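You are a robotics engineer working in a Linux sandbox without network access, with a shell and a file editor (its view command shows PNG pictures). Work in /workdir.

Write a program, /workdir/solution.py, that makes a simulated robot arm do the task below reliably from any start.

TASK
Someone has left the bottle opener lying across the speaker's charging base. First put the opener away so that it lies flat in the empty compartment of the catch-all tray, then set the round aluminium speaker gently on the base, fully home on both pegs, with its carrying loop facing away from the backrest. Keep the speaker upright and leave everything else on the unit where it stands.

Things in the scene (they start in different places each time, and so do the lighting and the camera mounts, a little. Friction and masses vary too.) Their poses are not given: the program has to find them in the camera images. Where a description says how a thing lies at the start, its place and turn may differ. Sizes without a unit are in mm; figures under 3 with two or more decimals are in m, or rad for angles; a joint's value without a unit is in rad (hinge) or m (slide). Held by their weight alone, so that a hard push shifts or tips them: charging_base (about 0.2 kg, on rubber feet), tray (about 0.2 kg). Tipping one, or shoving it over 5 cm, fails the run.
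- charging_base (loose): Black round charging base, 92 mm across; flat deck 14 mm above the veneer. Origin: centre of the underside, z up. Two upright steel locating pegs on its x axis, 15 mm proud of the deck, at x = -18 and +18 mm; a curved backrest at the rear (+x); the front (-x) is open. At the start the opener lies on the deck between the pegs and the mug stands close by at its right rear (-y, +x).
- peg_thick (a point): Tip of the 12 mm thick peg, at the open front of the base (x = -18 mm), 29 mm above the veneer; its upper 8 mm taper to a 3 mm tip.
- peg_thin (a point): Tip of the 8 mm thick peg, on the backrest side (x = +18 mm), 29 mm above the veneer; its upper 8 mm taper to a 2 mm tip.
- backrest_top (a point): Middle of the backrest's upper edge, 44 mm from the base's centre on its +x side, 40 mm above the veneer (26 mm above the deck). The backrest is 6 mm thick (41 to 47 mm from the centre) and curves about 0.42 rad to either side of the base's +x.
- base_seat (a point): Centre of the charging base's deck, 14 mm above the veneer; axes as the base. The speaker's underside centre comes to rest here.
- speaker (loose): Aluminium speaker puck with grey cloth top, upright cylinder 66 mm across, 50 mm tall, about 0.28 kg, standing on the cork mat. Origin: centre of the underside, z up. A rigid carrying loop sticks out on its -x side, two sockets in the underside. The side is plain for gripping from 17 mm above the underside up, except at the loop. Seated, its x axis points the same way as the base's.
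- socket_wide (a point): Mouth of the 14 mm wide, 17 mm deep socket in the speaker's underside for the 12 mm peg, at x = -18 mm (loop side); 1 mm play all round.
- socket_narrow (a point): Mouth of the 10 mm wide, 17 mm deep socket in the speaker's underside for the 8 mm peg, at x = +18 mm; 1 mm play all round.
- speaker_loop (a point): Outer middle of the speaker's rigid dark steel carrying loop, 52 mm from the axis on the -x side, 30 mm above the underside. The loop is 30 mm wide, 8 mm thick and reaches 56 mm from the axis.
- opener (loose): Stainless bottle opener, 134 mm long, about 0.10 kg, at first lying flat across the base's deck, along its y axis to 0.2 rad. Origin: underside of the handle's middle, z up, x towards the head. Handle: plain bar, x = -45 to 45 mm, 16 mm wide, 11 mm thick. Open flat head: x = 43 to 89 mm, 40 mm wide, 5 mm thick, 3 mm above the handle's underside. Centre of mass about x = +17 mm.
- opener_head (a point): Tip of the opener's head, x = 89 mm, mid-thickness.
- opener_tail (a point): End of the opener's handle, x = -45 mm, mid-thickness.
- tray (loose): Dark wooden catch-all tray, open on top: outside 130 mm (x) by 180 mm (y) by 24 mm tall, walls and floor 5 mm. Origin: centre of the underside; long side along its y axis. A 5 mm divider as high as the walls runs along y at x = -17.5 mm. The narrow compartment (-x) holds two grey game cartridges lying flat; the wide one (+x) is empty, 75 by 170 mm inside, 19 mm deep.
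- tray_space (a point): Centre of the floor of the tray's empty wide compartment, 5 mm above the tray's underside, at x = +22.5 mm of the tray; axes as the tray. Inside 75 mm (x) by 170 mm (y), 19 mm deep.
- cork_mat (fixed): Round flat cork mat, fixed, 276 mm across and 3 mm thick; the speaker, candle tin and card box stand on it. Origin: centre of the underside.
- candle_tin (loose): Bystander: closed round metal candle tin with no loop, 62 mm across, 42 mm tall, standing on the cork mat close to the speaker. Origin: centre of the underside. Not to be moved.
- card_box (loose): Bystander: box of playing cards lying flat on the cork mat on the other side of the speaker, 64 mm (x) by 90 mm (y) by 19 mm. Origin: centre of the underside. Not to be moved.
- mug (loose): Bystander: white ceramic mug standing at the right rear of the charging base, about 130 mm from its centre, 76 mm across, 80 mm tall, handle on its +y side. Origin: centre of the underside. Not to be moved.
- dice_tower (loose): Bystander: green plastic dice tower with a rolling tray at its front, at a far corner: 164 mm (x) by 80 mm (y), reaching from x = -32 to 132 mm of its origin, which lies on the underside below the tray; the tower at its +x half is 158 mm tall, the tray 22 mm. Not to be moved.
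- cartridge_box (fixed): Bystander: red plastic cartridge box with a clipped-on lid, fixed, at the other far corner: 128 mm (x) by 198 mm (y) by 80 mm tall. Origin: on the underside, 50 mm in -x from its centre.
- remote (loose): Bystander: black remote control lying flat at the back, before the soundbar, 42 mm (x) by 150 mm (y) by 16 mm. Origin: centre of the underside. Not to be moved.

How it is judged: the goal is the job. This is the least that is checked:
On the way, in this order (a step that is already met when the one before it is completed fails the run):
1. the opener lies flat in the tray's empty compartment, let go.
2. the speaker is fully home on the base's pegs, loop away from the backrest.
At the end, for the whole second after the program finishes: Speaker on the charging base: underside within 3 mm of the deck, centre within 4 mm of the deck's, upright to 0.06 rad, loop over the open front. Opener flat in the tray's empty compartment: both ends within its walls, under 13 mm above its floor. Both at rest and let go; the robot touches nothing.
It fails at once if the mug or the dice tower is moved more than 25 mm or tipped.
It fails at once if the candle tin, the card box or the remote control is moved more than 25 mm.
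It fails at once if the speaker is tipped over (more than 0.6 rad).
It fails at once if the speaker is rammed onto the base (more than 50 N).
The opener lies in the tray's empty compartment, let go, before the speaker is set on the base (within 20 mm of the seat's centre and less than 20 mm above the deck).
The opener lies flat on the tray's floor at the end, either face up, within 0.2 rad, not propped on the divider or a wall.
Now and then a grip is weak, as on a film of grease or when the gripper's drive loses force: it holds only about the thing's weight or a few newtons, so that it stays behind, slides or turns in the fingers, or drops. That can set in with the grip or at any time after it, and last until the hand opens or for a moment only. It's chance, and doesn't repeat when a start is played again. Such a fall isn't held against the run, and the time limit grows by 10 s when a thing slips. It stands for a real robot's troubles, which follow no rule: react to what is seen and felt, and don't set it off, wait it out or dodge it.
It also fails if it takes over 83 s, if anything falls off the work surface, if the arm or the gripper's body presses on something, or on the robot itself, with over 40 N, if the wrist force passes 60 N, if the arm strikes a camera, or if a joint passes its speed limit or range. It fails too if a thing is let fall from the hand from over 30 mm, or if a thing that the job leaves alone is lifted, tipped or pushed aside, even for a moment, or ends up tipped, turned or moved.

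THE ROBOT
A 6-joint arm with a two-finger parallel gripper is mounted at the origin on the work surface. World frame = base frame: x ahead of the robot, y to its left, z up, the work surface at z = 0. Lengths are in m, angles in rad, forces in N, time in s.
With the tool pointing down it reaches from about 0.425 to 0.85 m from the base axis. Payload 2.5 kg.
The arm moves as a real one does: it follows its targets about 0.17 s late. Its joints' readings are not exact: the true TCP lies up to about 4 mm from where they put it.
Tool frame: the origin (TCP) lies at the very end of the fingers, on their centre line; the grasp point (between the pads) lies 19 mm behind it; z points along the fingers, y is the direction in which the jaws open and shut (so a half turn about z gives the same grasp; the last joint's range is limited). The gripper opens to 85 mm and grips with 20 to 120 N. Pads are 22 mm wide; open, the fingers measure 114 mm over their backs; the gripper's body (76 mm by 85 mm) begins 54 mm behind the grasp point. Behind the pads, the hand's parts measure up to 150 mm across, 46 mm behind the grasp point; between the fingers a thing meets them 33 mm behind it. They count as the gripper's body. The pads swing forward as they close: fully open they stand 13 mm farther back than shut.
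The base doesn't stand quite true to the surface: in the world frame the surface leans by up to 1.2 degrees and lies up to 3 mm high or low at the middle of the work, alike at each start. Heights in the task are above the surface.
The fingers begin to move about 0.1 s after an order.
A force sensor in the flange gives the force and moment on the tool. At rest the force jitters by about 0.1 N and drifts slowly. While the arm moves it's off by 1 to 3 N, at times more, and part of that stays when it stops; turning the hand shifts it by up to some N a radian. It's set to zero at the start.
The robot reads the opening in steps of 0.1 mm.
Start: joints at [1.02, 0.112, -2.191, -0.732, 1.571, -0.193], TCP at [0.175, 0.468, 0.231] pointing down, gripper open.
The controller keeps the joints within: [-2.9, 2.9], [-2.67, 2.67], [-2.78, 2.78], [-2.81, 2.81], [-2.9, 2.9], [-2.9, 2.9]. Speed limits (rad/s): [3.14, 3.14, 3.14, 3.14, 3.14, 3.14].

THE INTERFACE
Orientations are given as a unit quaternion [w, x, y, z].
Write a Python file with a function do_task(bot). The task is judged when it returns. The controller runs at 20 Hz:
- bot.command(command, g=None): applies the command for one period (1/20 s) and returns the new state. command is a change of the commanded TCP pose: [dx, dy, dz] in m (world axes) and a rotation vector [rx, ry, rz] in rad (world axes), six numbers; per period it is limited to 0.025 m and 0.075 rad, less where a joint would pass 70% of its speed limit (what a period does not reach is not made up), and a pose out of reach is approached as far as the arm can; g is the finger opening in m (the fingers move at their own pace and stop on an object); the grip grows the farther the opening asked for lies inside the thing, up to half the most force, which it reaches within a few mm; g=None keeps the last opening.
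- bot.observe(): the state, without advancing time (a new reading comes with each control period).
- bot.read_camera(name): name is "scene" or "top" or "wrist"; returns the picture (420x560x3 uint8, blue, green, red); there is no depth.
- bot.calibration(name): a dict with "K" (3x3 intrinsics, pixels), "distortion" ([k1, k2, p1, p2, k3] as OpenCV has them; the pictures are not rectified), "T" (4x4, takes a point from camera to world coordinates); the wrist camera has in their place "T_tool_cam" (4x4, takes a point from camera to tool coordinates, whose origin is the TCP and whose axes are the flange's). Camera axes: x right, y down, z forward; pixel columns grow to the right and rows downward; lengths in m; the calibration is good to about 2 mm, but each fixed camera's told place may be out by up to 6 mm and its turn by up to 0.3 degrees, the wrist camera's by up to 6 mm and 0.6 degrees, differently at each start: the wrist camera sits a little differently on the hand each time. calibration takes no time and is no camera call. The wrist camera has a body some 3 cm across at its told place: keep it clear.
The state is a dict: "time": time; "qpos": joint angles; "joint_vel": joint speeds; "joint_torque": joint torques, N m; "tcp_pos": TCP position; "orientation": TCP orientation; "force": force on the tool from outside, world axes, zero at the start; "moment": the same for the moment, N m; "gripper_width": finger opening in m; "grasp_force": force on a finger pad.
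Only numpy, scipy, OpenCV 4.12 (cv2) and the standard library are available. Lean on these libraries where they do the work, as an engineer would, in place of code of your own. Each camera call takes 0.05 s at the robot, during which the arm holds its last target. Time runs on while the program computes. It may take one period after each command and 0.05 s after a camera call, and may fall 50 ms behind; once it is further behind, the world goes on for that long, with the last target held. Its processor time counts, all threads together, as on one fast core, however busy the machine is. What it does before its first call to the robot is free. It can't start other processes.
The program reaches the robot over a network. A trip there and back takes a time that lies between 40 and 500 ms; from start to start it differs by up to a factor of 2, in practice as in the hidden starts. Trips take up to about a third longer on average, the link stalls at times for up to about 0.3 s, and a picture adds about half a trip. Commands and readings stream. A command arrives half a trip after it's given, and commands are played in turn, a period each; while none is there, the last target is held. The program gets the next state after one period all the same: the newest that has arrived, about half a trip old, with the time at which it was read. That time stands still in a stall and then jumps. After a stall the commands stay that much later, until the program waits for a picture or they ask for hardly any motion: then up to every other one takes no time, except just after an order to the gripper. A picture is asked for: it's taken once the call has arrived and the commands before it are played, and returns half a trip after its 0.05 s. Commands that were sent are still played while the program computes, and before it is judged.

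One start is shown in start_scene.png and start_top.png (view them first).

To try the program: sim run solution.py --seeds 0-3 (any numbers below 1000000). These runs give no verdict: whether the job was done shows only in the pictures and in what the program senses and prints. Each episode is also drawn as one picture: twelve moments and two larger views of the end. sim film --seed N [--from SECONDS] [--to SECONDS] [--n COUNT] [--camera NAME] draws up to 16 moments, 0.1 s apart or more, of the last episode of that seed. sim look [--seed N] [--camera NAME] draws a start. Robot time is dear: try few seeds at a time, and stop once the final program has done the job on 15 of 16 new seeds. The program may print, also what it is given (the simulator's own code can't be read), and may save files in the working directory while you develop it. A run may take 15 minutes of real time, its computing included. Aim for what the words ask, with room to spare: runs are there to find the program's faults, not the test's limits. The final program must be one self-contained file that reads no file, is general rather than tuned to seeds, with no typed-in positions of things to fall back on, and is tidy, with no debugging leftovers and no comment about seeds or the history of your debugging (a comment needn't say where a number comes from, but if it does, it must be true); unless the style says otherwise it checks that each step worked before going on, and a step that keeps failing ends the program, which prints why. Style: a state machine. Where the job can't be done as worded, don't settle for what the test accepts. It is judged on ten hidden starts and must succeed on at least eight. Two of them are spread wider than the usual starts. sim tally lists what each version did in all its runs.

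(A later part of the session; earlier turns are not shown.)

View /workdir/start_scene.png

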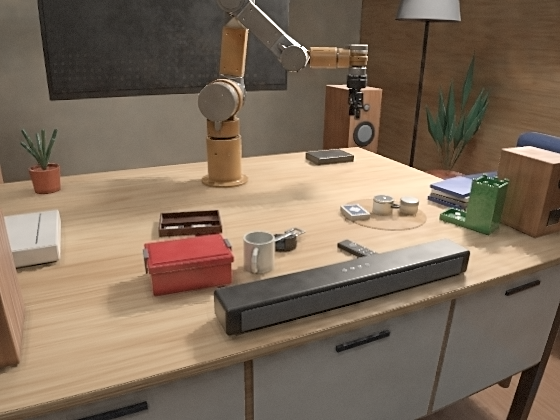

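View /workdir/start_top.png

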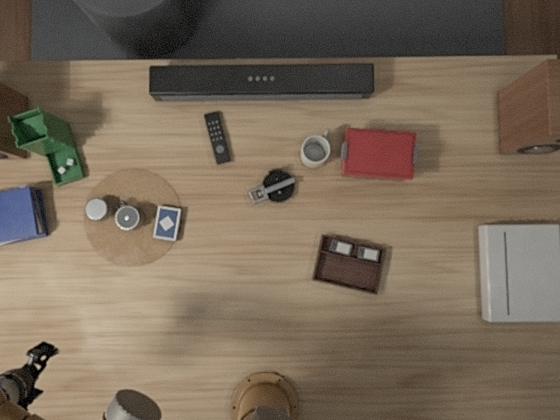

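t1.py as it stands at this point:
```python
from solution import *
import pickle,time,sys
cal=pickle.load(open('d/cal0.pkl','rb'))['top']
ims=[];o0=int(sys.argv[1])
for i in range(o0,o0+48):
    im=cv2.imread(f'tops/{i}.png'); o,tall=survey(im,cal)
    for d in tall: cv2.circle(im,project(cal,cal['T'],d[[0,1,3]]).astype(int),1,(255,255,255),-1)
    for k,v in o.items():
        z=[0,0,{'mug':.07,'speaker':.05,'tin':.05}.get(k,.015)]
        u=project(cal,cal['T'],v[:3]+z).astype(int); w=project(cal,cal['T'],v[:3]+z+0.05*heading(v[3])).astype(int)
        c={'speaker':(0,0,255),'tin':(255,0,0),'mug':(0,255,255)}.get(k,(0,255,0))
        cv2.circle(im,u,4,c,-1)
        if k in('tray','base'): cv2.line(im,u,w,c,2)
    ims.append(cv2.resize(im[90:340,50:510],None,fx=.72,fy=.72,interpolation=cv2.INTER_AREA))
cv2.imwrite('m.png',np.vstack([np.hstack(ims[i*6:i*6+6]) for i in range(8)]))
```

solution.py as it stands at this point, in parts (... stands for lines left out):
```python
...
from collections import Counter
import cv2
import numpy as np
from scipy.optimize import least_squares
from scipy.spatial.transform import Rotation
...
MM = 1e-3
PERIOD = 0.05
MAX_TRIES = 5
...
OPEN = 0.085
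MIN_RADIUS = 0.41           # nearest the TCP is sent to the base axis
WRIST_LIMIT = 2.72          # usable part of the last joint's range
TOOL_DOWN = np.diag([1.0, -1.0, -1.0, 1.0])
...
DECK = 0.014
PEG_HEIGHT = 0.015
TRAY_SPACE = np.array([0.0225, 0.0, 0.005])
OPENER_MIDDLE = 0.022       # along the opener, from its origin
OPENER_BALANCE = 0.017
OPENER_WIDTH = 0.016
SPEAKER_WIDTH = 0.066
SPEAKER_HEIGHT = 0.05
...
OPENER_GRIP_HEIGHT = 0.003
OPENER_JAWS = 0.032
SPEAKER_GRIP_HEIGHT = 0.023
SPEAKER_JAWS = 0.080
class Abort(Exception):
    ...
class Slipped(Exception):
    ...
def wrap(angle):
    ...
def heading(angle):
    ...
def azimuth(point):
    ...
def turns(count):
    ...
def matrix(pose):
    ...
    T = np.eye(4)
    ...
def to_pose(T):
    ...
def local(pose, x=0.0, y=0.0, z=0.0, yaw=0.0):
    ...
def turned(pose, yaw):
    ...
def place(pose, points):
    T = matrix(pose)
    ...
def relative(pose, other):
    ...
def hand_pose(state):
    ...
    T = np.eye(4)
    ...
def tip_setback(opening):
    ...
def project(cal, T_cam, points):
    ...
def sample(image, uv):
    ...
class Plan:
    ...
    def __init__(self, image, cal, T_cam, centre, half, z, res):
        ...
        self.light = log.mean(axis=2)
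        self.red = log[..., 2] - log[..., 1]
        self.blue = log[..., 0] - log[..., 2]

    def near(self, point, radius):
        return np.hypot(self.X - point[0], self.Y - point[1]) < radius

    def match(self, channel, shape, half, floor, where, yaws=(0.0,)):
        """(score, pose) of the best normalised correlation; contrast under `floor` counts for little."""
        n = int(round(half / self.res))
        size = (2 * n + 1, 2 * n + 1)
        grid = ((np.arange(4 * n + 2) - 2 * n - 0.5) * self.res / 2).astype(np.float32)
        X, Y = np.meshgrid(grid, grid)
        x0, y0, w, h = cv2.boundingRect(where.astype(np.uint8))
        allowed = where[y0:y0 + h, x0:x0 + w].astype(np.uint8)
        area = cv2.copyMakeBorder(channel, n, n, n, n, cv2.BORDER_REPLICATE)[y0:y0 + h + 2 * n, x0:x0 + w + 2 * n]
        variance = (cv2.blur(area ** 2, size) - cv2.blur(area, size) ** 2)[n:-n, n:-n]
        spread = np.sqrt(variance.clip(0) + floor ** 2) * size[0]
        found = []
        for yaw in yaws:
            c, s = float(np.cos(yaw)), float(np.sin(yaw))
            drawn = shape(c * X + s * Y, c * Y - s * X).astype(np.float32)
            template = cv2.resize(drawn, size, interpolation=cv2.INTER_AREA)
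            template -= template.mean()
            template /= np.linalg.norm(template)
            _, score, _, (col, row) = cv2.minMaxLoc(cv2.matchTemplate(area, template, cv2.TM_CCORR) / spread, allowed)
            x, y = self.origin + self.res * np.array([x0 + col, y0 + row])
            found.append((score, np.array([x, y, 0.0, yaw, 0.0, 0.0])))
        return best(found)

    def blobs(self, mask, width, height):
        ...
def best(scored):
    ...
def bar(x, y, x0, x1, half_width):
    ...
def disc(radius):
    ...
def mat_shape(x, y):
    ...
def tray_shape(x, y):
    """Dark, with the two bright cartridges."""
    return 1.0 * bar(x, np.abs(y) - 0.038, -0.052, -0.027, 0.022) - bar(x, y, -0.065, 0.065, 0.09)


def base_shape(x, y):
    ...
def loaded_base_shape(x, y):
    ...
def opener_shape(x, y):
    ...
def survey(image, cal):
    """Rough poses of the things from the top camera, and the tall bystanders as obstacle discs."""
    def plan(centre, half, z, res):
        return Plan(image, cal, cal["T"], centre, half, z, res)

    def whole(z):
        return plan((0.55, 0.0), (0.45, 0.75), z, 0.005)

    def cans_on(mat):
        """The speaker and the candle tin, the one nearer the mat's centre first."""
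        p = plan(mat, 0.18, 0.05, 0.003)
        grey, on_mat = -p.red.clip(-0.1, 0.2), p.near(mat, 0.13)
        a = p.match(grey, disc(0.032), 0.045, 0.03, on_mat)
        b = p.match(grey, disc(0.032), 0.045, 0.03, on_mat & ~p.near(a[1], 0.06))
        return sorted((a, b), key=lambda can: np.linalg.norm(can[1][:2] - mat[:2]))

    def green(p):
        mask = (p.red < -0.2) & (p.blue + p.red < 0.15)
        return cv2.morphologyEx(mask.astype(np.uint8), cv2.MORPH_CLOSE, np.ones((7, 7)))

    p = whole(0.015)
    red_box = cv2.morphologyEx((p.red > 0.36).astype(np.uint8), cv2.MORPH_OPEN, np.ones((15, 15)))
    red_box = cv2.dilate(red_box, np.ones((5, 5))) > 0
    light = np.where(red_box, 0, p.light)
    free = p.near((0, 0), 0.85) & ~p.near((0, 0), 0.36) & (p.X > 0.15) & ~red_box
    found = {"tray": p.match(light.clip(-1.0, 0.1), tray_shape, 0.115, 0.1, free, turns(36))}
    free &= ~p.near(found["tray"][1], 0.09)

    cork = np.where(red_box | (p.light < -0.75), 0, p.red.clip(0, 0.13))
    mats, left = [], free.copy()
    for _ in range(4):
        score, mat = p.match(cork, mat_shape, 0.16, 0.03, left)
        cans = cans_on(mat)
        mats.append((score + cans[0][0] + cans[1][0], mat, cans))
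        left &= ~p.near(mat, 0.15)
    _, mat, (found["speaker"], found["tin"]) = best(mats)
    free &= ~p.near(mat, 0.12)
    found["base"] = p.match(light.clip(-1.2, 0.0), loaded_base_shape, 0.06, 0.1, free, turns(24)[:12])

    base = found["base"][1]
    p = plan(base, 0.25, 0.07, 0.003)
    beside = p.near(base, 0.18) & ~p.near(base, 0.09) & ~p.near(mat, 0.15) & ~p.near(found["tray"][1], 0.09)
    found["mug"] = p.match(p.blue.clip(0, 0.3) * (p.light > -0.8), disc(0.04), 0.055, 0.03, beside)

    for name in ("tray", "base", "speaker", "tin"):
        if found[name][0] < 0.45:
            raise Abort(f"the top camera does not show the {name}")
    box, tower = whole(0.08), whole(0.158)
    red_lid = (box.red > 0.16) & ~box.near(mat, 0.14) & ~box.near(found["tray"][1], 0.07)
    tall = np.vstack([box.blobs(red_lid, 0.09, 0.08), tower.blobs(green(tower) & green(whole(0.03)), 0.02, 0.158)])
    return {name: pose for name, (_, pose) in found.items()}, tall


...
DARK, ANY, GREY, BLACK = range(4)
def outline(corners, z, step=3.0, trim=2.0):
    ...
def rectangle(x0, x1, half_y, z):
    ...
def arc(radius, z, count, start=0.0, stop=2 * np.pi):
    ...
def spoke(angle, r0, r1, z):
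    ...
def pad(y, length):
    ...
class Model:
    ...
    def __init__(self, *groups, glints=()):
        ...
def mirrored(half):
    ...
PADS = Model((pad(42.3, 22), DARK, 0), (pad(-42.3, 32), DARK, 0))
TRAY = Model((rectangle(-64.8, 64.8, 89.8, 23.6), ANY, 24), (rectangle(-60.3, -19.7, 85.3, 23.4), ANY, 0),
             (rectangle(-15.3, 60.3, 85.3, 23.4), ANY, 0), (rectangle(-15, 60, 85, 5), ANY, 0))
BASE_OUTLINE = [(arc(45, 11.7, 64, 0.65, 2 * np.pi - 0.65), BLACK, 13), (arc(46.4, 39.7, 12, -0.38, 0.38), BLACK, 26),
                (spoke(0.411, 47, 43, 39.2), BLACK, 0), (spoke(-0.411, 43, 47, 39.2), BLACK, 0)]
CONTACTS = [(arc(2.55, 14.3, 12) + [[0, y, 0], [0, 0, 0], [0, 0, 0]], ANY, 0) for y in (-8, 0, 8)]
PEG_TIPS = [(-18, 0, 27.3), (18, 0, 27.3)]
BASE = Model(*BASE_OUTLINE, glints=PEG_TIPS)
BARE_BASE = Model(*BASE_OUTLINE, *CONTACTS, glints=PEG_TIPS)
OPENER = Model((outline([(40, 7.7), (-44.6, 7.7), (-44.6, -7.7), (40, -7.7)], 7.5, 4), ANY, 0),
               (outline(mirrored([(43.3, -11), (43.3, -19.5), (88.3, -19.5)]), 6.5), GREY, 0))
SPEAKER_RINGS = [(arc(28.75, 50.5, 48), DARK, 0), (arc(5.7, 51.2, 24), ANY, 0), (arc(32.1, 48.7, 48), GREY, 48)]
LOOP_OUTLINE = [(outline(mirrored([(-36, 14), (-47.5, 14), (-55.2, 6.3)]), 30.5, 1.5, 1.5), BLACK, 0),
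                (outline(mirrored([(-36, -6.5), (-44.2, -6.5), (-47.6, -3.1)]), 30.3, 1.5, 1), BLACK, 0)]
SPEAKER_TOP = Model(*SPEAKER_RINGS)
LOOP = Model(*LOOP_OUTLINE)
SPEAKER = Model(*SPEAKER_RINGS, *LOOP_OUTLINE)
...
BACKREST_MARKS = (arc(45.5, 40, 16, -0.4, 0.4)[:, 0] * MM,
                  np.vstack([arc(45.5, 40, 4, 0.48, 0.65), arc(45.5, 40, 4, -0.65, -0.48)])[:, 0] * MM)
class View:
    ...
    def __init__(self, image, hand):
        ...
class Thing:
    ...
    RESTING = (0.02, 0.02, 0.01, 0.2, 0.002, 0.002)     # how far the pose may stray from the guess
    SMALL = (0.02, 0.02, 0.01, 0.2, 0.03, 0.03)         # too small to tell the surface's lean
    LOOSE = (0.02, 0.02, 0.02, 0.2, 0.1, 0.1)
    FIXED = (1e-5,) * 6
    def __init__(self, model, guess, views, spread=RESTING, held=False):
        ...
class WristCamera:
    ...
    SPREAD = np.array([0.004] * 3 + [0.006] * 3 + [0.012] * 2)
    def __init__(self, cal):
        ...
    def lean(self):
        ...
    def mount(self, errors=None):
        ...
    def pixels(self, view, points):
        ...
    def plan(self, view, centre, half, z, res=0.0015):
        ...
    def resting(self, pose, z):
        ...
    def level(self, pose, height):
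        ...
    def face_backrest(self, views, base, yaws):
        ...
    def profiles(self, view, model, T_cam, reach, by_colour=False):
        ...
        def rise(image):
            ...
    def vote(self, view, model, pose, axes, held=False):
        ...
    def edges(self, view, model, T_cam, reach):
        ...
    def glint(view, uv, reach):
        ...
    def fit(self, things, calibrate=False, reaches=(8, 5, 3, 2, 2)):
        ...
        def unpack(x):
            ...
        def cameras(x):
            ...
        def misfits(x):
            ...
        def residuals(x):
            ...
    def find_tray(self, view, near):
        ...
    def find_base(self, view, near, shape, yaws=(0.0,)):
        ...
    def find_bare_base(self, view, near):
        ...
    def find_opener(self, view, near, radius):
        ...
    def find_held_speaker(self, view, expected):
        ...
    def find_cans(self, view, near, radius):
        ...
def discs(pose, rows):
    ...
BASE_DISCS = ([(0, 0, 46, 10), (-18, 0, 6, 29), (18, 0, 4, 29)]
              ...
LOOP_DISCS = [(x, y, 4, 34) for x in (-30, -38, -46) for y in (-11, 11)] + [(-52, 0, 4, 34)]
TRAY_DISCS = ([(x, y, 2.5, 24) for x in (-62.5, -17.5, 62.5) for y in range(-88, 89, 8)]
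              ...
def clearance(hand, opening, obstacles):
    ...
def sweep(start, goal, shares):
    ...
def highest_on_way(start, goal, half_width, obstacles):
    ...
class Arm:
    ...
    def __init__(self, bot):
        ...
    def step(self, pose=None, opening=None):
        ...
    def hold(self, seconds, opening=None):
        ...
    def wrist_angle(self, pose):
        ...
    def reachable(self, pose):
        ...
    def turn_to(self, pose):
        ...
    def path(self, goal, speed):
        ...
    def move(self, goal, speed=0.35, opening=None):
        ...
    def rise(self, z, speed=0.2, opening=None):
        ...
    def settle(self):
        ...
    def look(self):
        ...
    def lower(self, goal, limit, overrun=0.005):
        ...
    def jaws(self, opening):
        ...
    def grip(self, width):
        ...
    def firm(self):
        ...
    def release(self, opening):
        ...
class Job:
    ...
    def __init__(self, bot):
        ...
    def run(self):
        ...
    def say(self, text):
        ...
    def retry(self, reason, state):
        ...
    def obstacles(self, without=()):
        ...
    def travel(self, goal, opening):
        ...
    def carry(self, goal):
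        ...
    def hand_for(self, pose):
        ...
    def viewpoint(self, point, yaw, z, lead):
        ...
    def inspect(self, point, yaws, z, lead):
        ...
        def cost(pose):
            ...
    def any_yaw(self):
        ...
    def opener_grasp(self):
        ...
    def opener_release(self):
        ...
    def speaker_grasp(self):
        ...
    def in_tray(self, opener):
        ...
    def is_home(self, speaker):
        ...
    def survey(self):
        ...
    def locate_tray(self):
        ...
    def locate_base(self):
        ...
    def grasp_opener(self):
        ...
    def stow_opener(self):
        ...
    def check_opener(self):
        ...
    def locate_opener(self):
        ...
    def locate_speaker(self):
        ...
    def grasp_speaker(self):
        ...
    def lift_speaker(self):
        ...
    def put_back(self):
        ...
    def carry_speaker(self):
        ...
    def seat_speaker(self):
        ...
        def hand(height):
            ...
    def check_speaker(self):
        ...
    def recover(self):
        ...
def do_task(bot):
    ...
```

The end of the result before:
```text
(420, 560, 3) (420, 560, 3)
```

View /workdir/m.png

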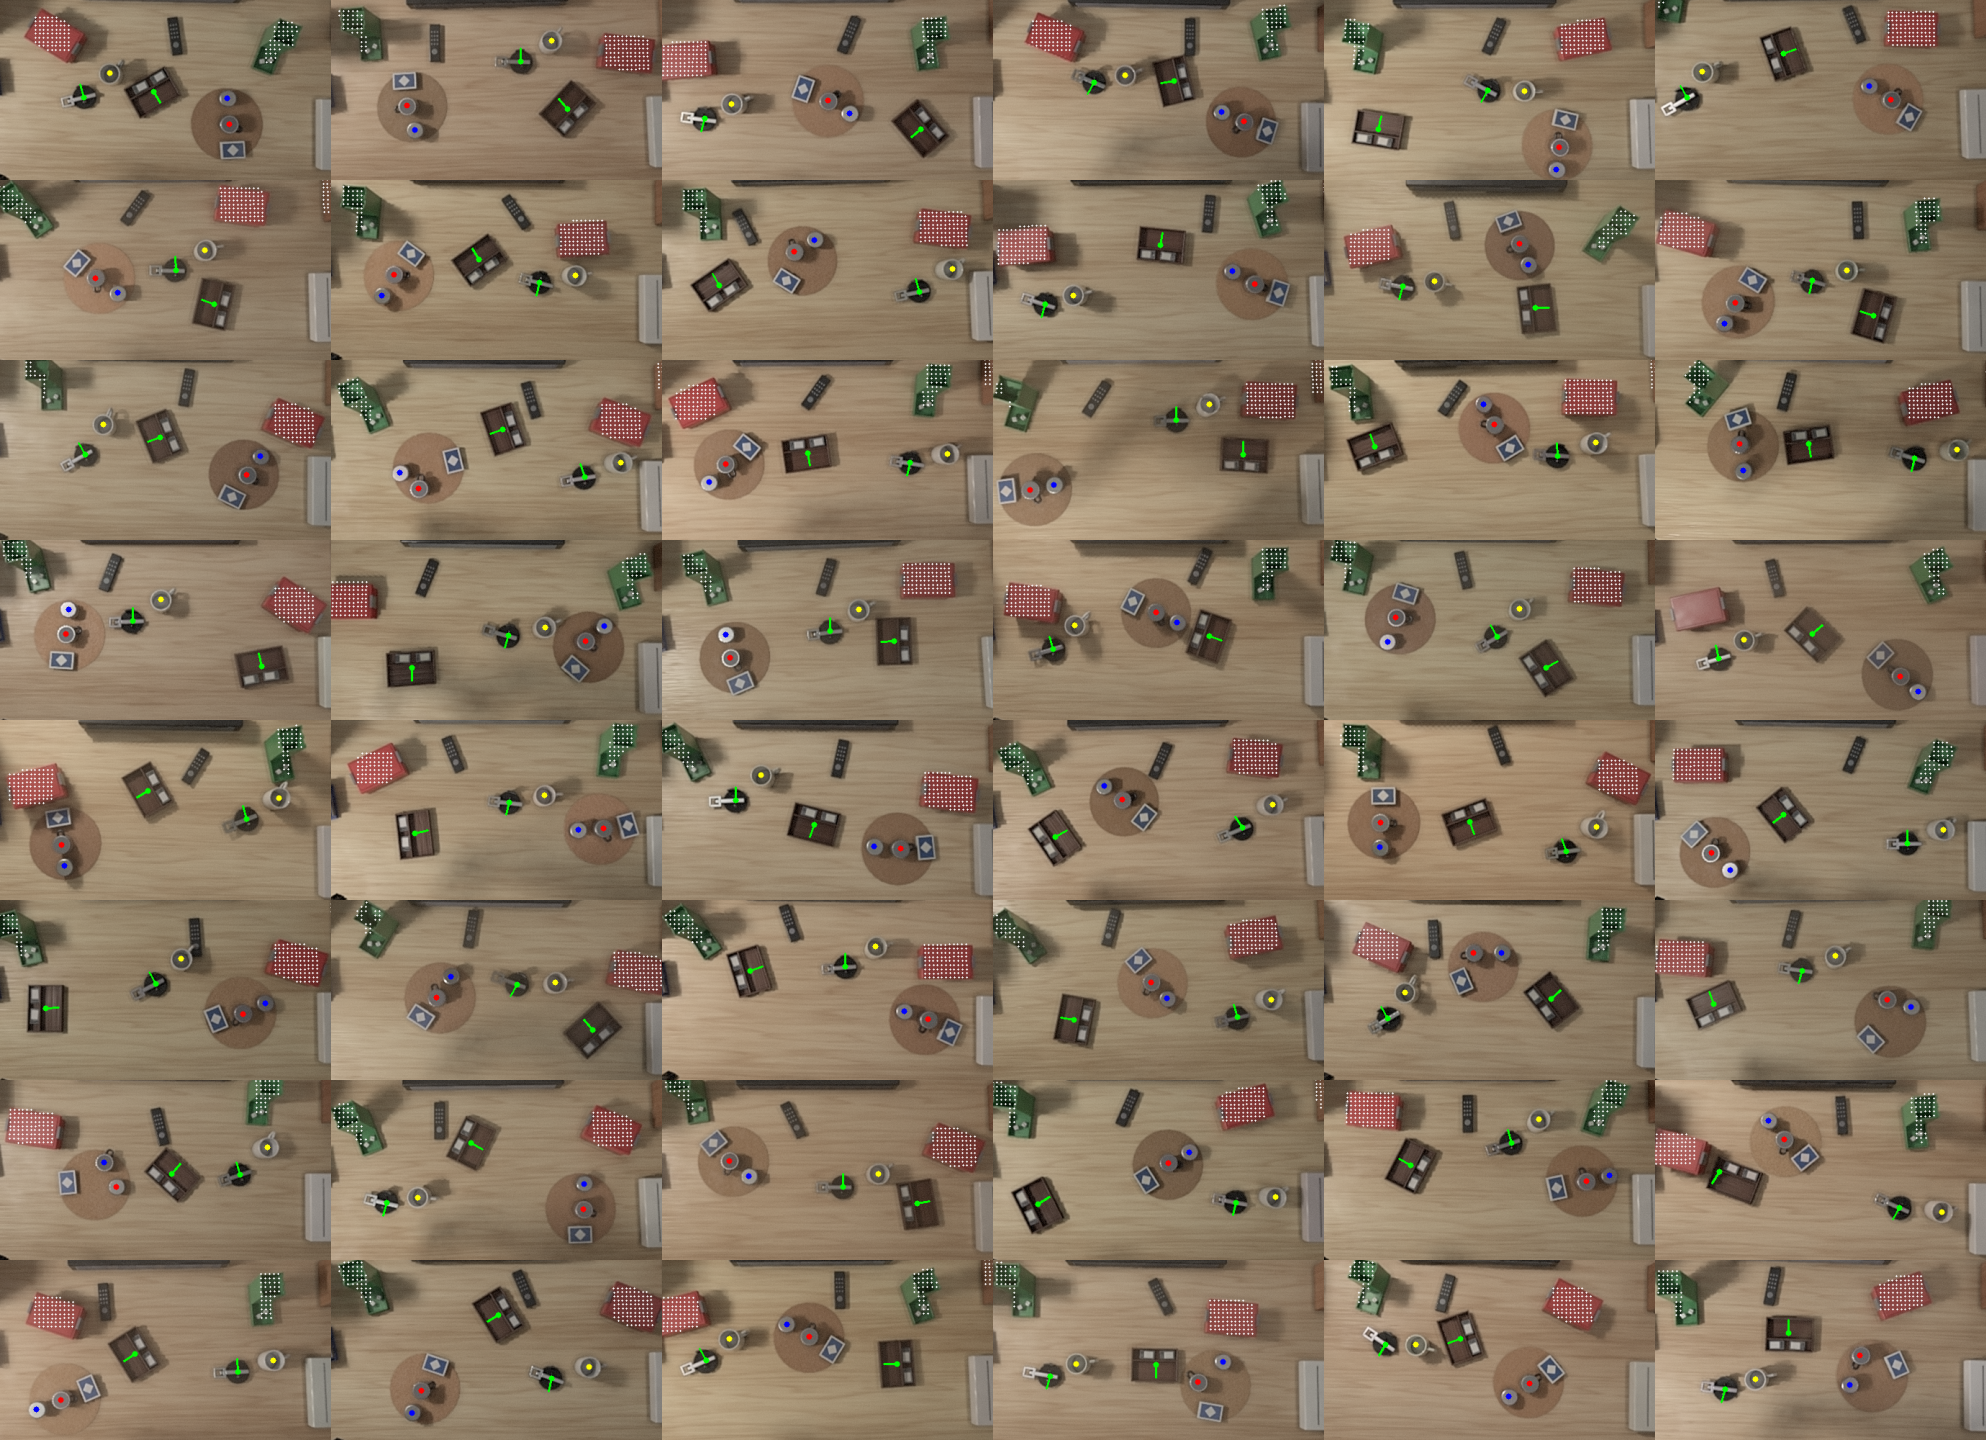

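```bash
cd /workdir && cat > t13.py <<'E'
from solution import *
import pickle
cal=pickle.load(open('d/cal0.pkl','rb'))['top']
rows=[]
for i in (71,89):
    im=cv2.imread(f'tops/{i}.png')
    p=Plan(im,cal,cal['T'],(0.55,0),(0.45,0.75),0.015,0.005)
    f=lambda a,lo,hi: cv2.cvtColor(cv2.resize(((a[::-1,::-1].T-lo)/(hi-lo)*255).clip(0,255).astype(np.uint8),(700,420),interpolation=0),8)
    rows.append(np.hstack([im,f(p.light,-1.5,.5),f(p.red,-.1,.5)]))
cv2.imwrite('m.png',np.vstack(rows))
E
python3 t13.py
```

View /workdir/m.png

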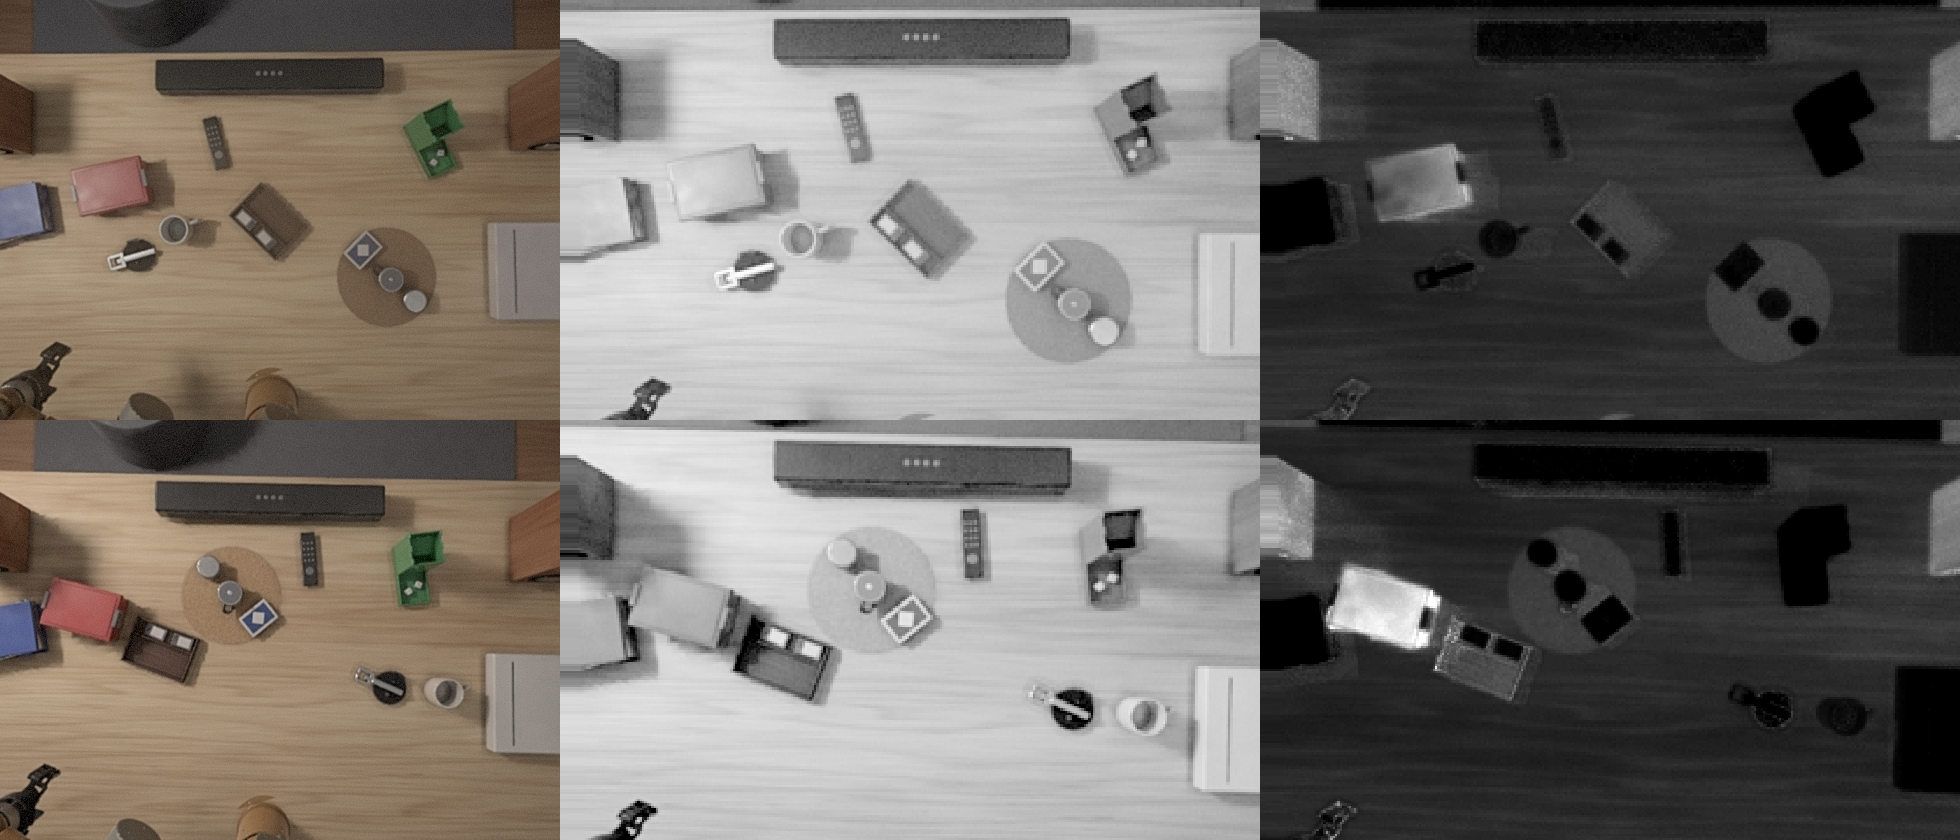

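```bash
cd /workdir && cat > t13.py <<'E'
from solution import *
import pickle
np.set_printoptions(precision=3,suppress=True,linewidth=160)
cal=pickle.load(open('d/cal0.pkl','rb'))['top']
im=cv2.imread('tops/89.png')
p=Plan(im,cal,cal['T'],(0.55,0),(0.45,0.75),0.015,0.005)
red_box = cv2.morphologyEx((p.red > 0.36).astype(np.uint8), cv2.MORPH_OPEN, np.ones((15, 15)))
red_box = cv2.dilate(red_box, np.ones((5, 5))) > 0
light = np.where(red_box, 0, p.light)
free = p.near((0, 0), 0.85) & ~p.near((0, 0), 0.36) & (p.X > 0.15) & ~red_box
print(p.match(light.clip(-1.0, 0.1), tray_shape, 0.115, 0.1, free, turns(36)))
print(p.match(light.clip(-1.0, 0.1), tray_shape, 0.115, 0.1, free&p.near((0.48,0.28),0.03), turns(36)))
f=lambda a,lo,hi: cv2.cvtColor(cv2.resize(((a[::-1,::-1].T-lo)/(hi-lo)*255).clip(0,255).astype(np.uint8),(700,420),interpolation=0),8)
cv2.imwrite('m.png',np.hstack([f(light,-1,.1),f(free*1.,0,1)]))
print(survey(im,cal)[0])
E
python3 t13.py
```

View /workdir/m.png

```text
(0.6774566769599915, array([0.52 , 0.335, 0.   , 2.618, 0.   , 0.   ]))
(0.6617167592048645, array([0.485, 0.265, 0.   , 2.793, 0.   , 0.   ]))
{'tray': array([0.52 , 0.335, 0.   , 2.618, 0.   , 0.   ]), 'speaker': array([0.638, 0.085, 0.   , 0.   , 0.   , 0.   ]), 'tin': array([0.71 , 0.142, 0.   , 0.   , 0.   , 0.   ]), 'base': array([ 0.38 , -0.35 ,  0.   ,  2.618,  0.   ,  0.   ]), 'mug': array([ 0.368, -0.488,  0.   ,  0.   ,  0.   ,  0.   ])}
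```

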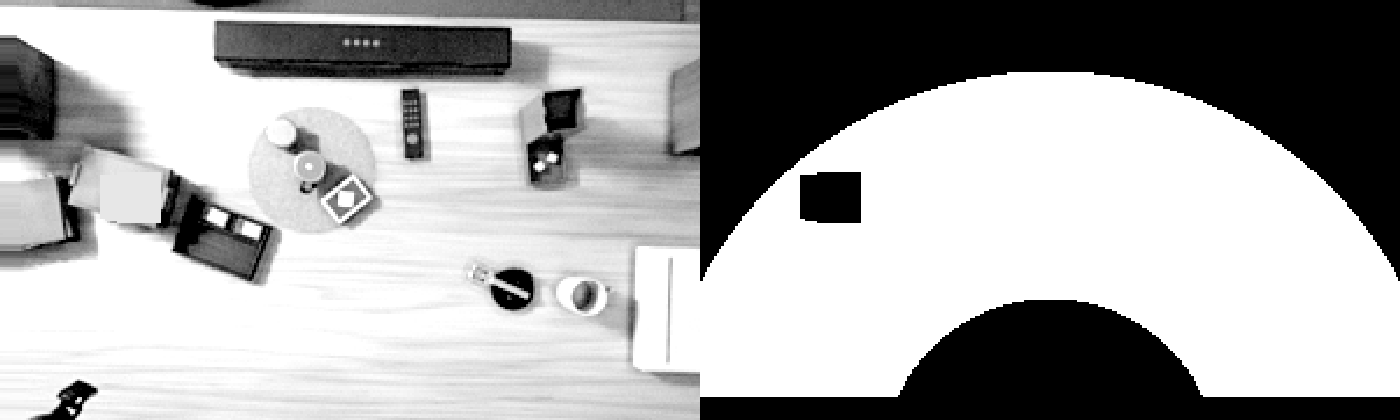

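```bash
cd /workdir && cat > t13.py <<'E'
from solution import *
import pickle
np.set_printoptions(precision=3,suppress=True,linewidth=160)
cal=pickle.load(open('d/cal0.pkl','rb'))['top']
ks=(0,2,4,6)
R={k:[] for k in ks}; ref={}
for i in range(96):
    im=cv2.imread(f'tops/{i}.png')
    p=Plan(im,cal,cal['T'],(0.55,0),(0.45,0.75),0.015,0.005)
    red_box = cv2.morphologyEx((p.red > 0.36).astype(np.uint8), cv2.MORPH_OPEN, np.ones((15, 15)))
    red_box = cv2.dilate(red_box, np.ones((5, 5))) > 0
    light = np.where(red_box, 0, p.light)
    free = p.near((0, 0), 0.85) & ~p.near((0, 0), 0.36) & (p.X > 0.15) & ~red_box
    for k in ks:
        ch=light.clip(-1.0, 0.1)-k*p.red.clip(-0.1,0.12)*(light<-0.3)
        ch=np.where(red_box,0,p.light.clip(-1.0, 0.1)-k*p.red.clip(-0.1,0.12))
        a=p.match(ch, tray_shape, 0.115, 0.1, free, turns(36))
        if k==0: ref=a[1] if i!=89 else np.array([.485,.265,0,2.79])
        t=p.match(ch, tray_shape, 0.115, 0.1, p.near(ref,0.02), ref[3]+np.array([-.17,0,.17]))
        b=p.match(ch, tray_shape, 0.115, 0.1, free&~p.near(ref,0.04), turns(36))
        c=p.match(ch, tray_shape, 0.115, 0.1, p.near(ref,0.04), ref[3]+turns(36)[4:-3])
        R[k].append((t[0],t[0]-b[0],t[0]-c[0]))
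for k in ks:
    r=np.array(R[k]); print(k,np.sort(r[:,0])[:4],np.sort(r[:,1])[:6],r[:,1].argsort()[:3],np.sort(r[:,2])[:4])
E
python3 t13.py
```

```text
0 [0.561 0.644 0.662 0.669] [-0.016  0.011  0.091  0.092  0.098  0.107] [89 14 12] [0.045 0.05  0.053 0.058]
2 [0.526 0.62  0.653 0.669] [-0.001  0.03   0.067  0.084  0.09   0.099] [89 14 12] [0.055 0.071 0.082 0.088]
4 [0.493 0.588 0.641 0.65 ] [-0.019  0.008  0.049  0.05   0.068  0.071] [14 89 47] [0.013 0.06  0.104 0.113]
6 [0.463 0.558 0.627 0.631] [-0.073  0.014  0.02   0.038  0.038  0.076] [14 89 83] [-0.019  0.053  0.091  0.098]
```

```bash
cd /workdir && cat > t13.py <<'E'
from solution import *
import pickle,itertools
from multiprocessing import Pool
np.set_printoptions(precision=3,suppress=True,linewidth=160)
cal=pickle.load(open('d/cal0.pkl','rb'))['top']
ks=[(w,h,m,hp) for w in (1,2) for h in (0.115,) for m in (0,2) for hp in (0,0.5,0.9)]
def one(i):
    im=cv2.imread(f'tops/{i}.png')
    p=Plan(im,cal,cal['T'],(0.55,0),(0.45,0.75),0.015,0.005)
    red_box = cv2.morphologyEx((p.red > 0.36).astype(np.uint8), cv2.MORPH_OPEN, np.ones((15, 15)))
    red_box = cv2.dilate(red_box, np.ones((5, 5))) > 0
    light = np.where(red_box, 0, p.light)
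    free = p.near((0, 0), 0.85) & ~p.near((0, 0), 0.36) & (p.X > 0.15) & ~red_box
    ref=p.match(light.clip(-1,.1), tray_shape, 0.115, 0.1, free, turns(36))[1] if i!=89 else np.array([.485,.265,0,2.79])
    out=[]
    for w,h,m,hp in ks:
        ch=light.clip(-1.0, 0.1)+m*p.blue.clip(0,0.3)*(light>-.6)
        ch=(ch-hp*cv2.GaussianBlur(ch,(0,0),6)).astype(np.float32)
        def sh(x,y):
            d=(w*bar(x, np.abs(y) - 0.038, -0.052, -0.027, 0.022) - 1.0*bar(x, y, -0.065, 0.065, 0.09)).astype(np.float32)
            return d-hp*cv2.GaussianBlur(d,(0,0),12)
        t=p.match(ch, sh, h, 0.1, p.near(ref,0.02), ref[3]+np.array([-.17,0,.17]))
        b=p.match(ch, sh, h, 0.1, free&~p.near(ref,0.04), turns(36))
        c=p.match(ch, sh, h, 0.1, p.near(ref,0.04), ref[3]+turns(36)[4:-3])
        out.append((t[0],t[0]-b[0],t[0]-c[0]))
    return out
R=np.array(Pool(4).map(one,range(96)))
for j,k in enumerate(ks):
    r=R[:,j]; print(k,np.sort(r[:,0])[:4],np.sort(r[:,1])[:6],r[:,1].argsort()[:3],np.sort(r[:,2])[:4])
E
python3 t13.py
```

```text
(1, 0.115, 0, 0) [0.561 0.644 0.662 0.669] [-0.016  0.011  0.091  0.092  0.098  0.107] [89 14 12] [0.045 0.05  0.053 0.058]
(1, 0.115, 0, 0.5) [0.504 0.575 0.581 0.586] [0.07  0.097 0.117 0.121 0.139 0.139] [89 14 78] [0.058 0.059 0.062 0.074]
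(1, 0.115, 0, 0.9) [0.457 0.501 0.518 0.519] [0.115 0.132 0.151 0.163 0.18  0.181] [78 14 52] [0.067 0.071 0.08  0.086]
(1, 0.115, 2, 0) [0.469 0.484 0.568 0.58 ] [-0.042 -0.024 -0.015  0.001  0.001  0.023] [52 14 89] [0.034 0.049 0.089 0.104]
(1, 0.115, 2, 0.5) [0.437 0.472 0.512 0.514] [-0.008  0.032  0.054  0.064  0.066  0.075] [52 14 47] [0.087 0.108 0.116 0.123]
(1, 0.115, 2, 0.9) [0.419 0.462 0.467 0.478] [0.064 0.064 0.093 0.122 0.135 0.156] [14 52 83] [0.128 0.128 0.136 0.141]
(2, 0.115, 0, 0) [0.564 0.6   0.615 0.617] [0.065 0.068 0.081 0.091 0.095 0.14 ] [52 89 14] [0.08  0.088 0.1   0.107]
(2, 0.115, 0, 0.5) [0.526 0.526 0.537 0.54 ] [0.082 0.087 0.145 0.177 0.177 0.179] [52 78 89] [0.098 0.102 0.103 0.129]
(2, 0.115, 0, 0.9) [0.471 0.478 0.482 0.494] [0.101 0.104 0.128 0.14  0.141 0.151] [78 52 43] [0.108 0.112 0.122 0.141]
(2, 0.115, 2, 0) [0.541 0.551 0.591 0.601] [0.043 0.046 0.081 0.086 0.096 0.096] [52 78 14] [0.163 0.176 0.179 0.182]
(2, 0.115, 2, 0.5) [0.517 0.531 0.536 0.545] [0.085 0.092 0.149 0.163 0.166 0.169] [78 52 14] [0.198 0.203 0.212 0.212]
(2, 0.115, 2, 0.9) [0.499 0.499 0.508 0.516] [0.093 0.101 0.113 0.114 0.117 0.127] [43 12 47] [0.203 0.204 0.21  0.237]
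```

```bash
cd /workdir && sed -i 's/return d-hp\*cv2.GaussianBlur(d,(0,0),12)/return d/; s/^ks=.*/ks=[(w,0.115,m,hp) for w in (1.5,2) for m in (0,1,2) for hp in (0.5,0.75)]/' t13.py && python3 t13.py
```

```text
(1.5, 0.115, 0, 0.5) [0.51  0.555 0.571 0.574] [0.065 0.067 0.068 0.07  0.106 0.124] [78 52 14] [0.072 0.072 0.075 0.09 ]
(1.5, 0.115, 0, 0.75) [0.464 0.503 0.513 0.515] [0.052 0.053 0.084 0.096 0.119 0.122] [52 78 14] [0.07  0.072 0.075 0.092]
(1.5, 0.115, 1, 0.5) [0.491 0.52  0.546 0.55 ] [0.011 0.04  0.067 0.071 0.079 0.113] [52 78 47] [0.113 0.118 0.126 0.14 ]
(1.5, 0.115, 1, 0.75) [0.449 0.477 0.493 0.495] [-0.001  0.039  0.065  0.088  0.105  0.121] [52 78 47] [0.108 0.117 0.118 0.14 ]
(1.5, 0.115, 2, 0.5) [0.465 0.477 0.517 0.522] [-0.026  0.026  0.029  0.046  0.066  0.085] [52 78 47] [0.138 0.146 0.154 0.159]
(1.5, 0.115, 2, 0.75) [0.43  0.444 0.47  0.472] [-0.034  0.029  0.032  0.066  0.068  0.11 ] [52 47 78] [0.139 0.149 0.152 0.153]
(2, 0.115, 0, 0.5) [0.519 0.536 0.55  0.555] [0.054 0.059 0.101 0.108 0.113 0.136] [78 52 14] [0.089 0.089 0.095 0.118]
(2, 0.115, 0, 0.75) [0.483 0.491 0.501 0.507] [0.043 0.057 0.122 0.126 0.133 0.14 ] [78 52 14] [0.089 0.092 0.094 0.122]
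(2, 0.115, 1, 0.5) [0.518 0.524 0.543 0.551] [0.037 0.042 0.092 0.105 0.116 0.126] [52 78 47] [0.143 0.146 0.158 0.179]
(2, 0.115, 1, 0.75) [0.484 0.486 0.498 0.506] [0.029 0.042 0.097 0.121 0.123 0.145] [52 78 47] [0.139 0.145 0.148 0.176]
(2, 0.115, 2, 0.5) [0.5   0.507 0.529 0.54 ] [0.019 0.041 0.078 0.087 0.096 0.137] [52 78 47] [0.181 0.188 0.191 0.205]
(2, 0.115, 2, 0.75) [0.471 0.477 0.489 0.498] [0.013 0.044 0.081 0.09  0.119 0.137] [52 78 47] [0.179 0.185 0.192 0.193]
```

```bash
cd /workdir && python3 - <<'E'
s=open('solution.py').read()
def rep(a,b):
    global s
    assert s.count(a)==1,a
    s=s.replace(a,b)
rep('''    def match(self, channel, shape, half, floor, where, yaws=(0.0,)):
        """(score, pose) of the best normalised correlation; contrast under `floor` counts for little."""
        n = int(round(half / self.res))
''','''    def match(self, channel, shape, half, floor, where, yaws=(0.0,), crisp=False):
        """(score, pose) of the best normalised correlation; contrast under `floor` counts for little.

        With `crisp`, so does broad shading.
        """
        def filtered(image):
            return image - 0.9 * cv2.GaussianBlur(image, (0, 0), 0.03 / self.res) if crisp else image

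        n = int(round(half / self.res))
''')
rep('''        area = cv2.copyMakeBorder(channel, n, n, n, n, cv2.BORDER_REPLICATE)[y0:y0 + h + 2 * n, x0:x0 + w + 2 * n]
''','''        padded = cv2.copyMakeBorder(filtered(channel), n, n, n, n, cv2.BORDER_REPLICATE)
        area = padded[y0:y0 + h + 2 * n, x0:x0 + w + 2 * n]
''')
rep("template = cv2.resize(drawn, size, interpolation=cv2.INTER_AREA)","template = filtered(cv2.resize(drawn, size, interpolation=cv2.INTER_AREA))")
rep("return 1.0 * bar(x, np.abs(y) - 0.038","return 2.0 * bar(x, np.abs(y) - 0.038")
rep('''    found = {"tray": p.match(light.clip(-1.0, 0.1), tray_shape, 0.115, 0.1, free, turns(36))}
''','''    pale = light.clip(-1.0, 0.1) + 2 * p.blue.clip(0, 0.3) * (light > -0.6)
    found = {"tray": p.match(pale, tray_shape, 0.115, 0.1, free, turns(36), crisp=True)}
''')
rep('''    for name in ("tray", "base", "speaker", "tin"):
        if found[name][0] < 0.45:
''','''    for name, (score, _) in found.items():
        if score < 0.3:
''')
rep("box.red > 0.16","box.red > 0.12")
open('solution.py','w').write(s)
E
cat > t13.py <<'E'
import solution as S, backup1 as B
from solution import *
import pickle,glob
np.set_printoptions(precision=3,suppress=True,linewidth=160)
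cal=pickle.load(open('d/cal0.pkl','rb'))['top']
src=open('solution.py').read().replace("return {name: pose for name, (_, pose) in found.items()}, tall","return found, tall")
ns={}; exec(src,ns)
sc=[];n=[]
for i in range(96):
    im=cv2.imread(f'tops/{i}.png'); f,t=ns['survey'](im,cal); g,u=B.survey(im,cal)
    sc.append([v[0] for v in f.values()]); n.append(((t[:,3]<.1)&(np.hypot(t[:,0],t[:,1])<.9)).sum())
    for k in g:
        d=f[k][1]-g[k]
        if np.hypot(*d[:2])>0.012 or abs(wrap(d[3]))>.2: print(i,k,d)
print(list(f),np.sort(sc,axis=0)[:4]); print(np.sort(n),np.argsort(n)[[0,1,-2,-1]])
for f in sorted(glob.glob('d/r*.pkl')):
    r=pickle.load(open(f,'rb'))
    tr=[x for x in r['fits'] if x[1]=='TRAY']
    if not tr: continue
    x=tr[-1]; o=[]
    for M in (S,B):
        c=M.WristCamera(r['cal']['wrist']); c.errors=x[9]
        near=M.survey(r['pics'][0][2],r['cal']['top'])[0]['tray']
        o.append((c.find_tray(M.View(*x[7][0]),near)-x[4])[:4]*1e3)
    print(f,o)
E
python3 t13.py; python3 t1.py 48
```

```text
82 tray [0.01 0.01 0.   0.   0.   0.  ]
89 tray [-0.035 -0.07   0.     0.175  0.     0.   ]
['tray', 'speaker', 'tin', 'base', 'mug'] [[0.498 0.608 0.658 0.778 0.72 ]
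 [0.498 0.727 0.688 0.788 0.749]
 [0.508 0.748 0.717 0.789 0.751]
 [0.516 0.779 0.742 0.793 0.752]]
[ 48  74  75  76  76  77  79  81  83  83  83  84  84  84  85  85  85  85  86  87  87  88  88  89  89  90  90  90  91  91  91  91  91  92  92  93  93  94  94
  95  95  95  95  95  96  96  96  96  96  96  96  96  96  97  97  97  97  98  98  98  98  98  99  99  99 100 100 100 101 103 103 103 104 104 104 104 104 105
 105 105 105 105 106 106 107 107 107 108 108 109 110 110 110 111 112 114] [71 48 32 57]
d/r23375_62775.pkl [array([ 1.038, -1.249, 11.858, -1.326]), array([ 1.038, -1.249,  8.858, -1.326])]
d/r23465_333200.pkl [array([-0.657,  4.947, 10.177, -2.151]), array([-0.657,  4.947,  7.177, -2.151])]
d/r23586_19394.pkl [array([-0.681, -0.115,  0.366, -1.636]), array([ 0.319, -0.115,  0.366, -1.636])]
d/r23728_7516.pkl [array([ 3.379,  0.994,  1.184, -0.903]), array([ 4.379, -0.006, -1.816, -0.903])]
d/r23738_936517.pkl [array([ 0.127, -0.316, -0.052, -5.816]), array([ 0.127, -0.316, -0.052,  1.684])]
d/r23743_195518.pkl [array([ 0.211, -0.056, -1.454,  1.007]), array([ 0.211, -0.056,  1.546, -6.493])]
d/r23754_731519.pkl [array([ 1.194, -2.137,  8.99 ,  2.292]), array([ 2.194, -2.137, 11.99 ,  2.292])]
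d/r24067_736421.pkl [array([ 0.48 , -0.285, -3.878,  0.012]), array([ 0.48 , -0.285, -3.878,  2.512])]
d/r24068_396418.pkl [array([ 0.012, -0.543, -2.932, -0.973]), array([ 0.012, -0.543, -2.932, -0.973])]
d/r24068_783423.pkl [array([ 0.235,  0.461, -1.54 ,  3.221]), array([ 0.235,  0.461, -1.54 , -2.246])]
d/r24068_987422.pkl [array([-0.366, -0.396, -3.973, -0.839]), array([ 0.634, -0.396, -3.973, -0.839])]
d/r24126_636957.pkl [array([ 0.106, -0.555,  1.004, -4.522]), array([ 0.106, -0.555,  1.004, -4.522])]
d/r24128_23961.pkl [array([-0.45 , -0.26 , -1.963, -0.069]), array([ 0.55 , -0.26 , -1.963,  2.431])]
d/r24129_411956.pkl [array([ 0.096, -0.5  , -1.194, -0.797]), array([ 0.096, -0.5  , -1.194, -0.797])]
d/r24133_622959.pkl [array([ 0.327, -0.203, -4.369,  3.524]), array([ 0.327, -0.203, -4.369,  3.524])]
d/r24330_767613.pkl [array([-0.501, -0.001,  0.162, -2.009]), array([-0.501, -0.001,  0.162, -2.009])]
d/r24336_93611.pkl [array([-0.234, -0.197, -0.377,  4.867]), array([-0.234, -0.197, -0.377,  4.867])]
d/r24340_173612.pkl [array([ -0.514,  -0.144,   1.537, -12.199]), array([  0.486,  -0.144,   1.537, -12.199])]
d/r24360_980610.pkl [array([0.777, 0.862, 2.199, 1.734]), array([-0.223, -0.138, -0.801, -0.766])]
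```

```bash
cd /workdir && sed -i 's/if score < 0.3:/if score < 0.35:/' solution.py && sim run solution.py --seeds 100-103
```

```text
seed 100: ran (50.28 s, 1.12 s of it while the program computed)
  peaks (forces smoothed over 0.04 s; joint_speed as a share of its limit): {'wrist_N': 10.56, 'joint_speed': 0.59}
  printed:
      0.0 s  survey
      0.0 s  locate_tray
      3.6 s  locate_base
      8.2 s  grasp_opener
     12.5 s  stow_opener
     12.9 s  recover
     13.4 s    the opener slipped
     13.4 s  locate_opener
     16.2 s  grasp_opener
     19.7 s  stow_opener
     26.0 s  check_opener
     27.4 s  locate_speaker
     31.9 s  grasp_speaker
     35.5 s  lift_speaker
     36.4 s  carry_speaker
     41.5 s  seat_speaker
     47.8 s  check_speaker
     48.9 s  done: the opener is in the tray and the speaker is home
seed 101: ran (42.22 s, 1.19 s of it while the program computed)
  peaks (forces smoothed over 0.04 s; joint_speed as a share of its limit): {'wrist_N': 12.11, 'joint_speed': 0.45}
  printed:
      0.0 s  survey
      0.0 s  locate_tray
      2.2 s  locate_base
      7.3 s  grasp_opener
     11.8 s  stow_opener
     18.7 s  check_opener
     19.9 s  locate_speaker
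     26.7 s  grasp_speaker
     29.9 s  lift_speaker
     31.0 s  carry_speaker
     33.6 s  seat_speaker
     39.7 s  check_speaker
     40.9 s  done: the opener is in the tray and the speaker is home
seed 102: ran (43.47 s, 1.1 s of it while the program computed)
  peaks (forces smoothed over 0.04 s; joint_speed as a share of its limit): {'wrist_N': 15.5, 'joint_speed': 0.55}
  printed:
      0.0 s  survey
      0.0 s  locate_tray
      2.6 s  locate_base
      7.0 s  grasp_opener
     11.6 s  stow_opener
     17.5 s  check_opener
     19.0 s  locate_speaker
     24.7 s  grasp_speaker
     28.1 s  lift_speaker
     29.1 s  carry_speaker
     34.1 s  seat_speaker
     40.8 s  check_speaker
     42.1 s  done: the opener is in the tray and the speaker is home
seed 103: ran (40.87 s, 1.07 s of it while the program computed)
  peaks (forces smoothed over 0.04 s; joint_speed as a share of its limit): {'wrist_N': 7.4, 'joint_speed': 0.55}
  printed:
      0.0 s  survey
      0.0 s  locate_tray
      3.2 s  locate_base
      7.7 s  grasp_opener
     11.9 s  stow_opener
     18.5 s  check_opener
     19.9 s  locate_speaker
     24.6 s  grasp_speaker
     28.0 s  lift_speaker
     28.9 s  carry_speaker
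     32.2 s  seat_speaker
     38.3 s  check_speaker
     39.5 s  done: the opener is in the tray and the speaker is home
seed 100 drawn, picture: /workdir/pics/film_27_100.png
seed 101 drawn, picture: /workdir/pics/film_27_101.png
seed 102 drawn, picture: /workdir/pics/film_27_102.png
seed 103 drawn, picture: /workdir/pics/film_27_103.png
4 run
```

View /workdir/pics/film_27_100.png

```bash
cd /workdir && python3 -c "
import cv2;print(cv2.imread('pics/film_27_100.png').shape)"; sim tally | tail -2
```

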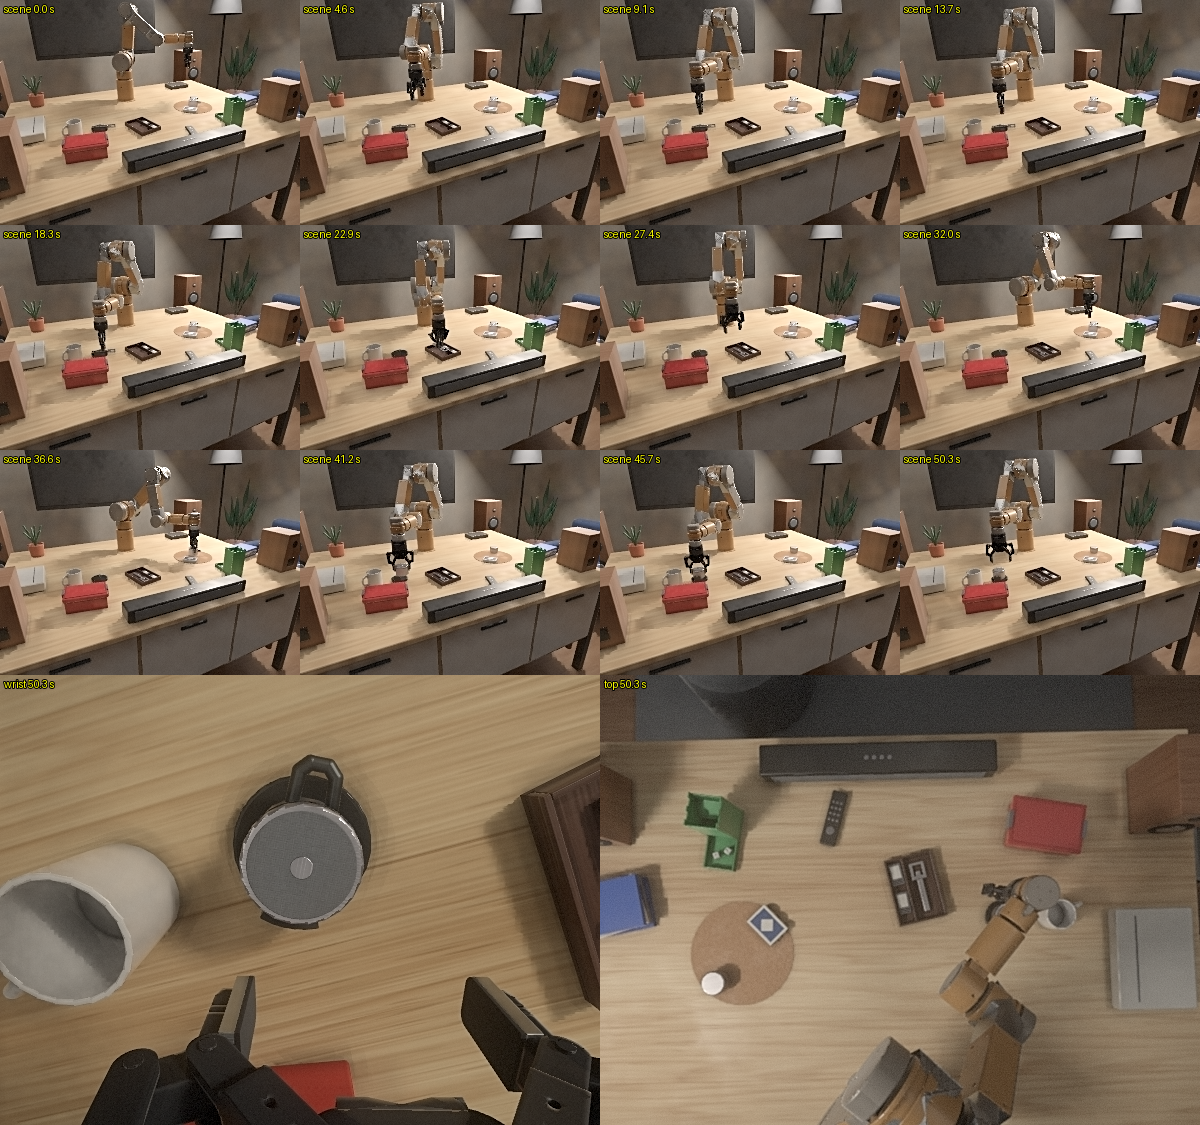

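```text
(1125, 1200, 3)
version 7, devdrop.py: 4 runs, on seeds 9-12; peak wrist force 31 N, highest fall 140 mm, largest shift of a thing to be left alone 2 mm
version 8, solution.py as it stands: 4 runs, on seeds 100-103; peak wrist force 16 N, highest fall 0 mm, largest shift of a thing to be left alone 0 mm
```

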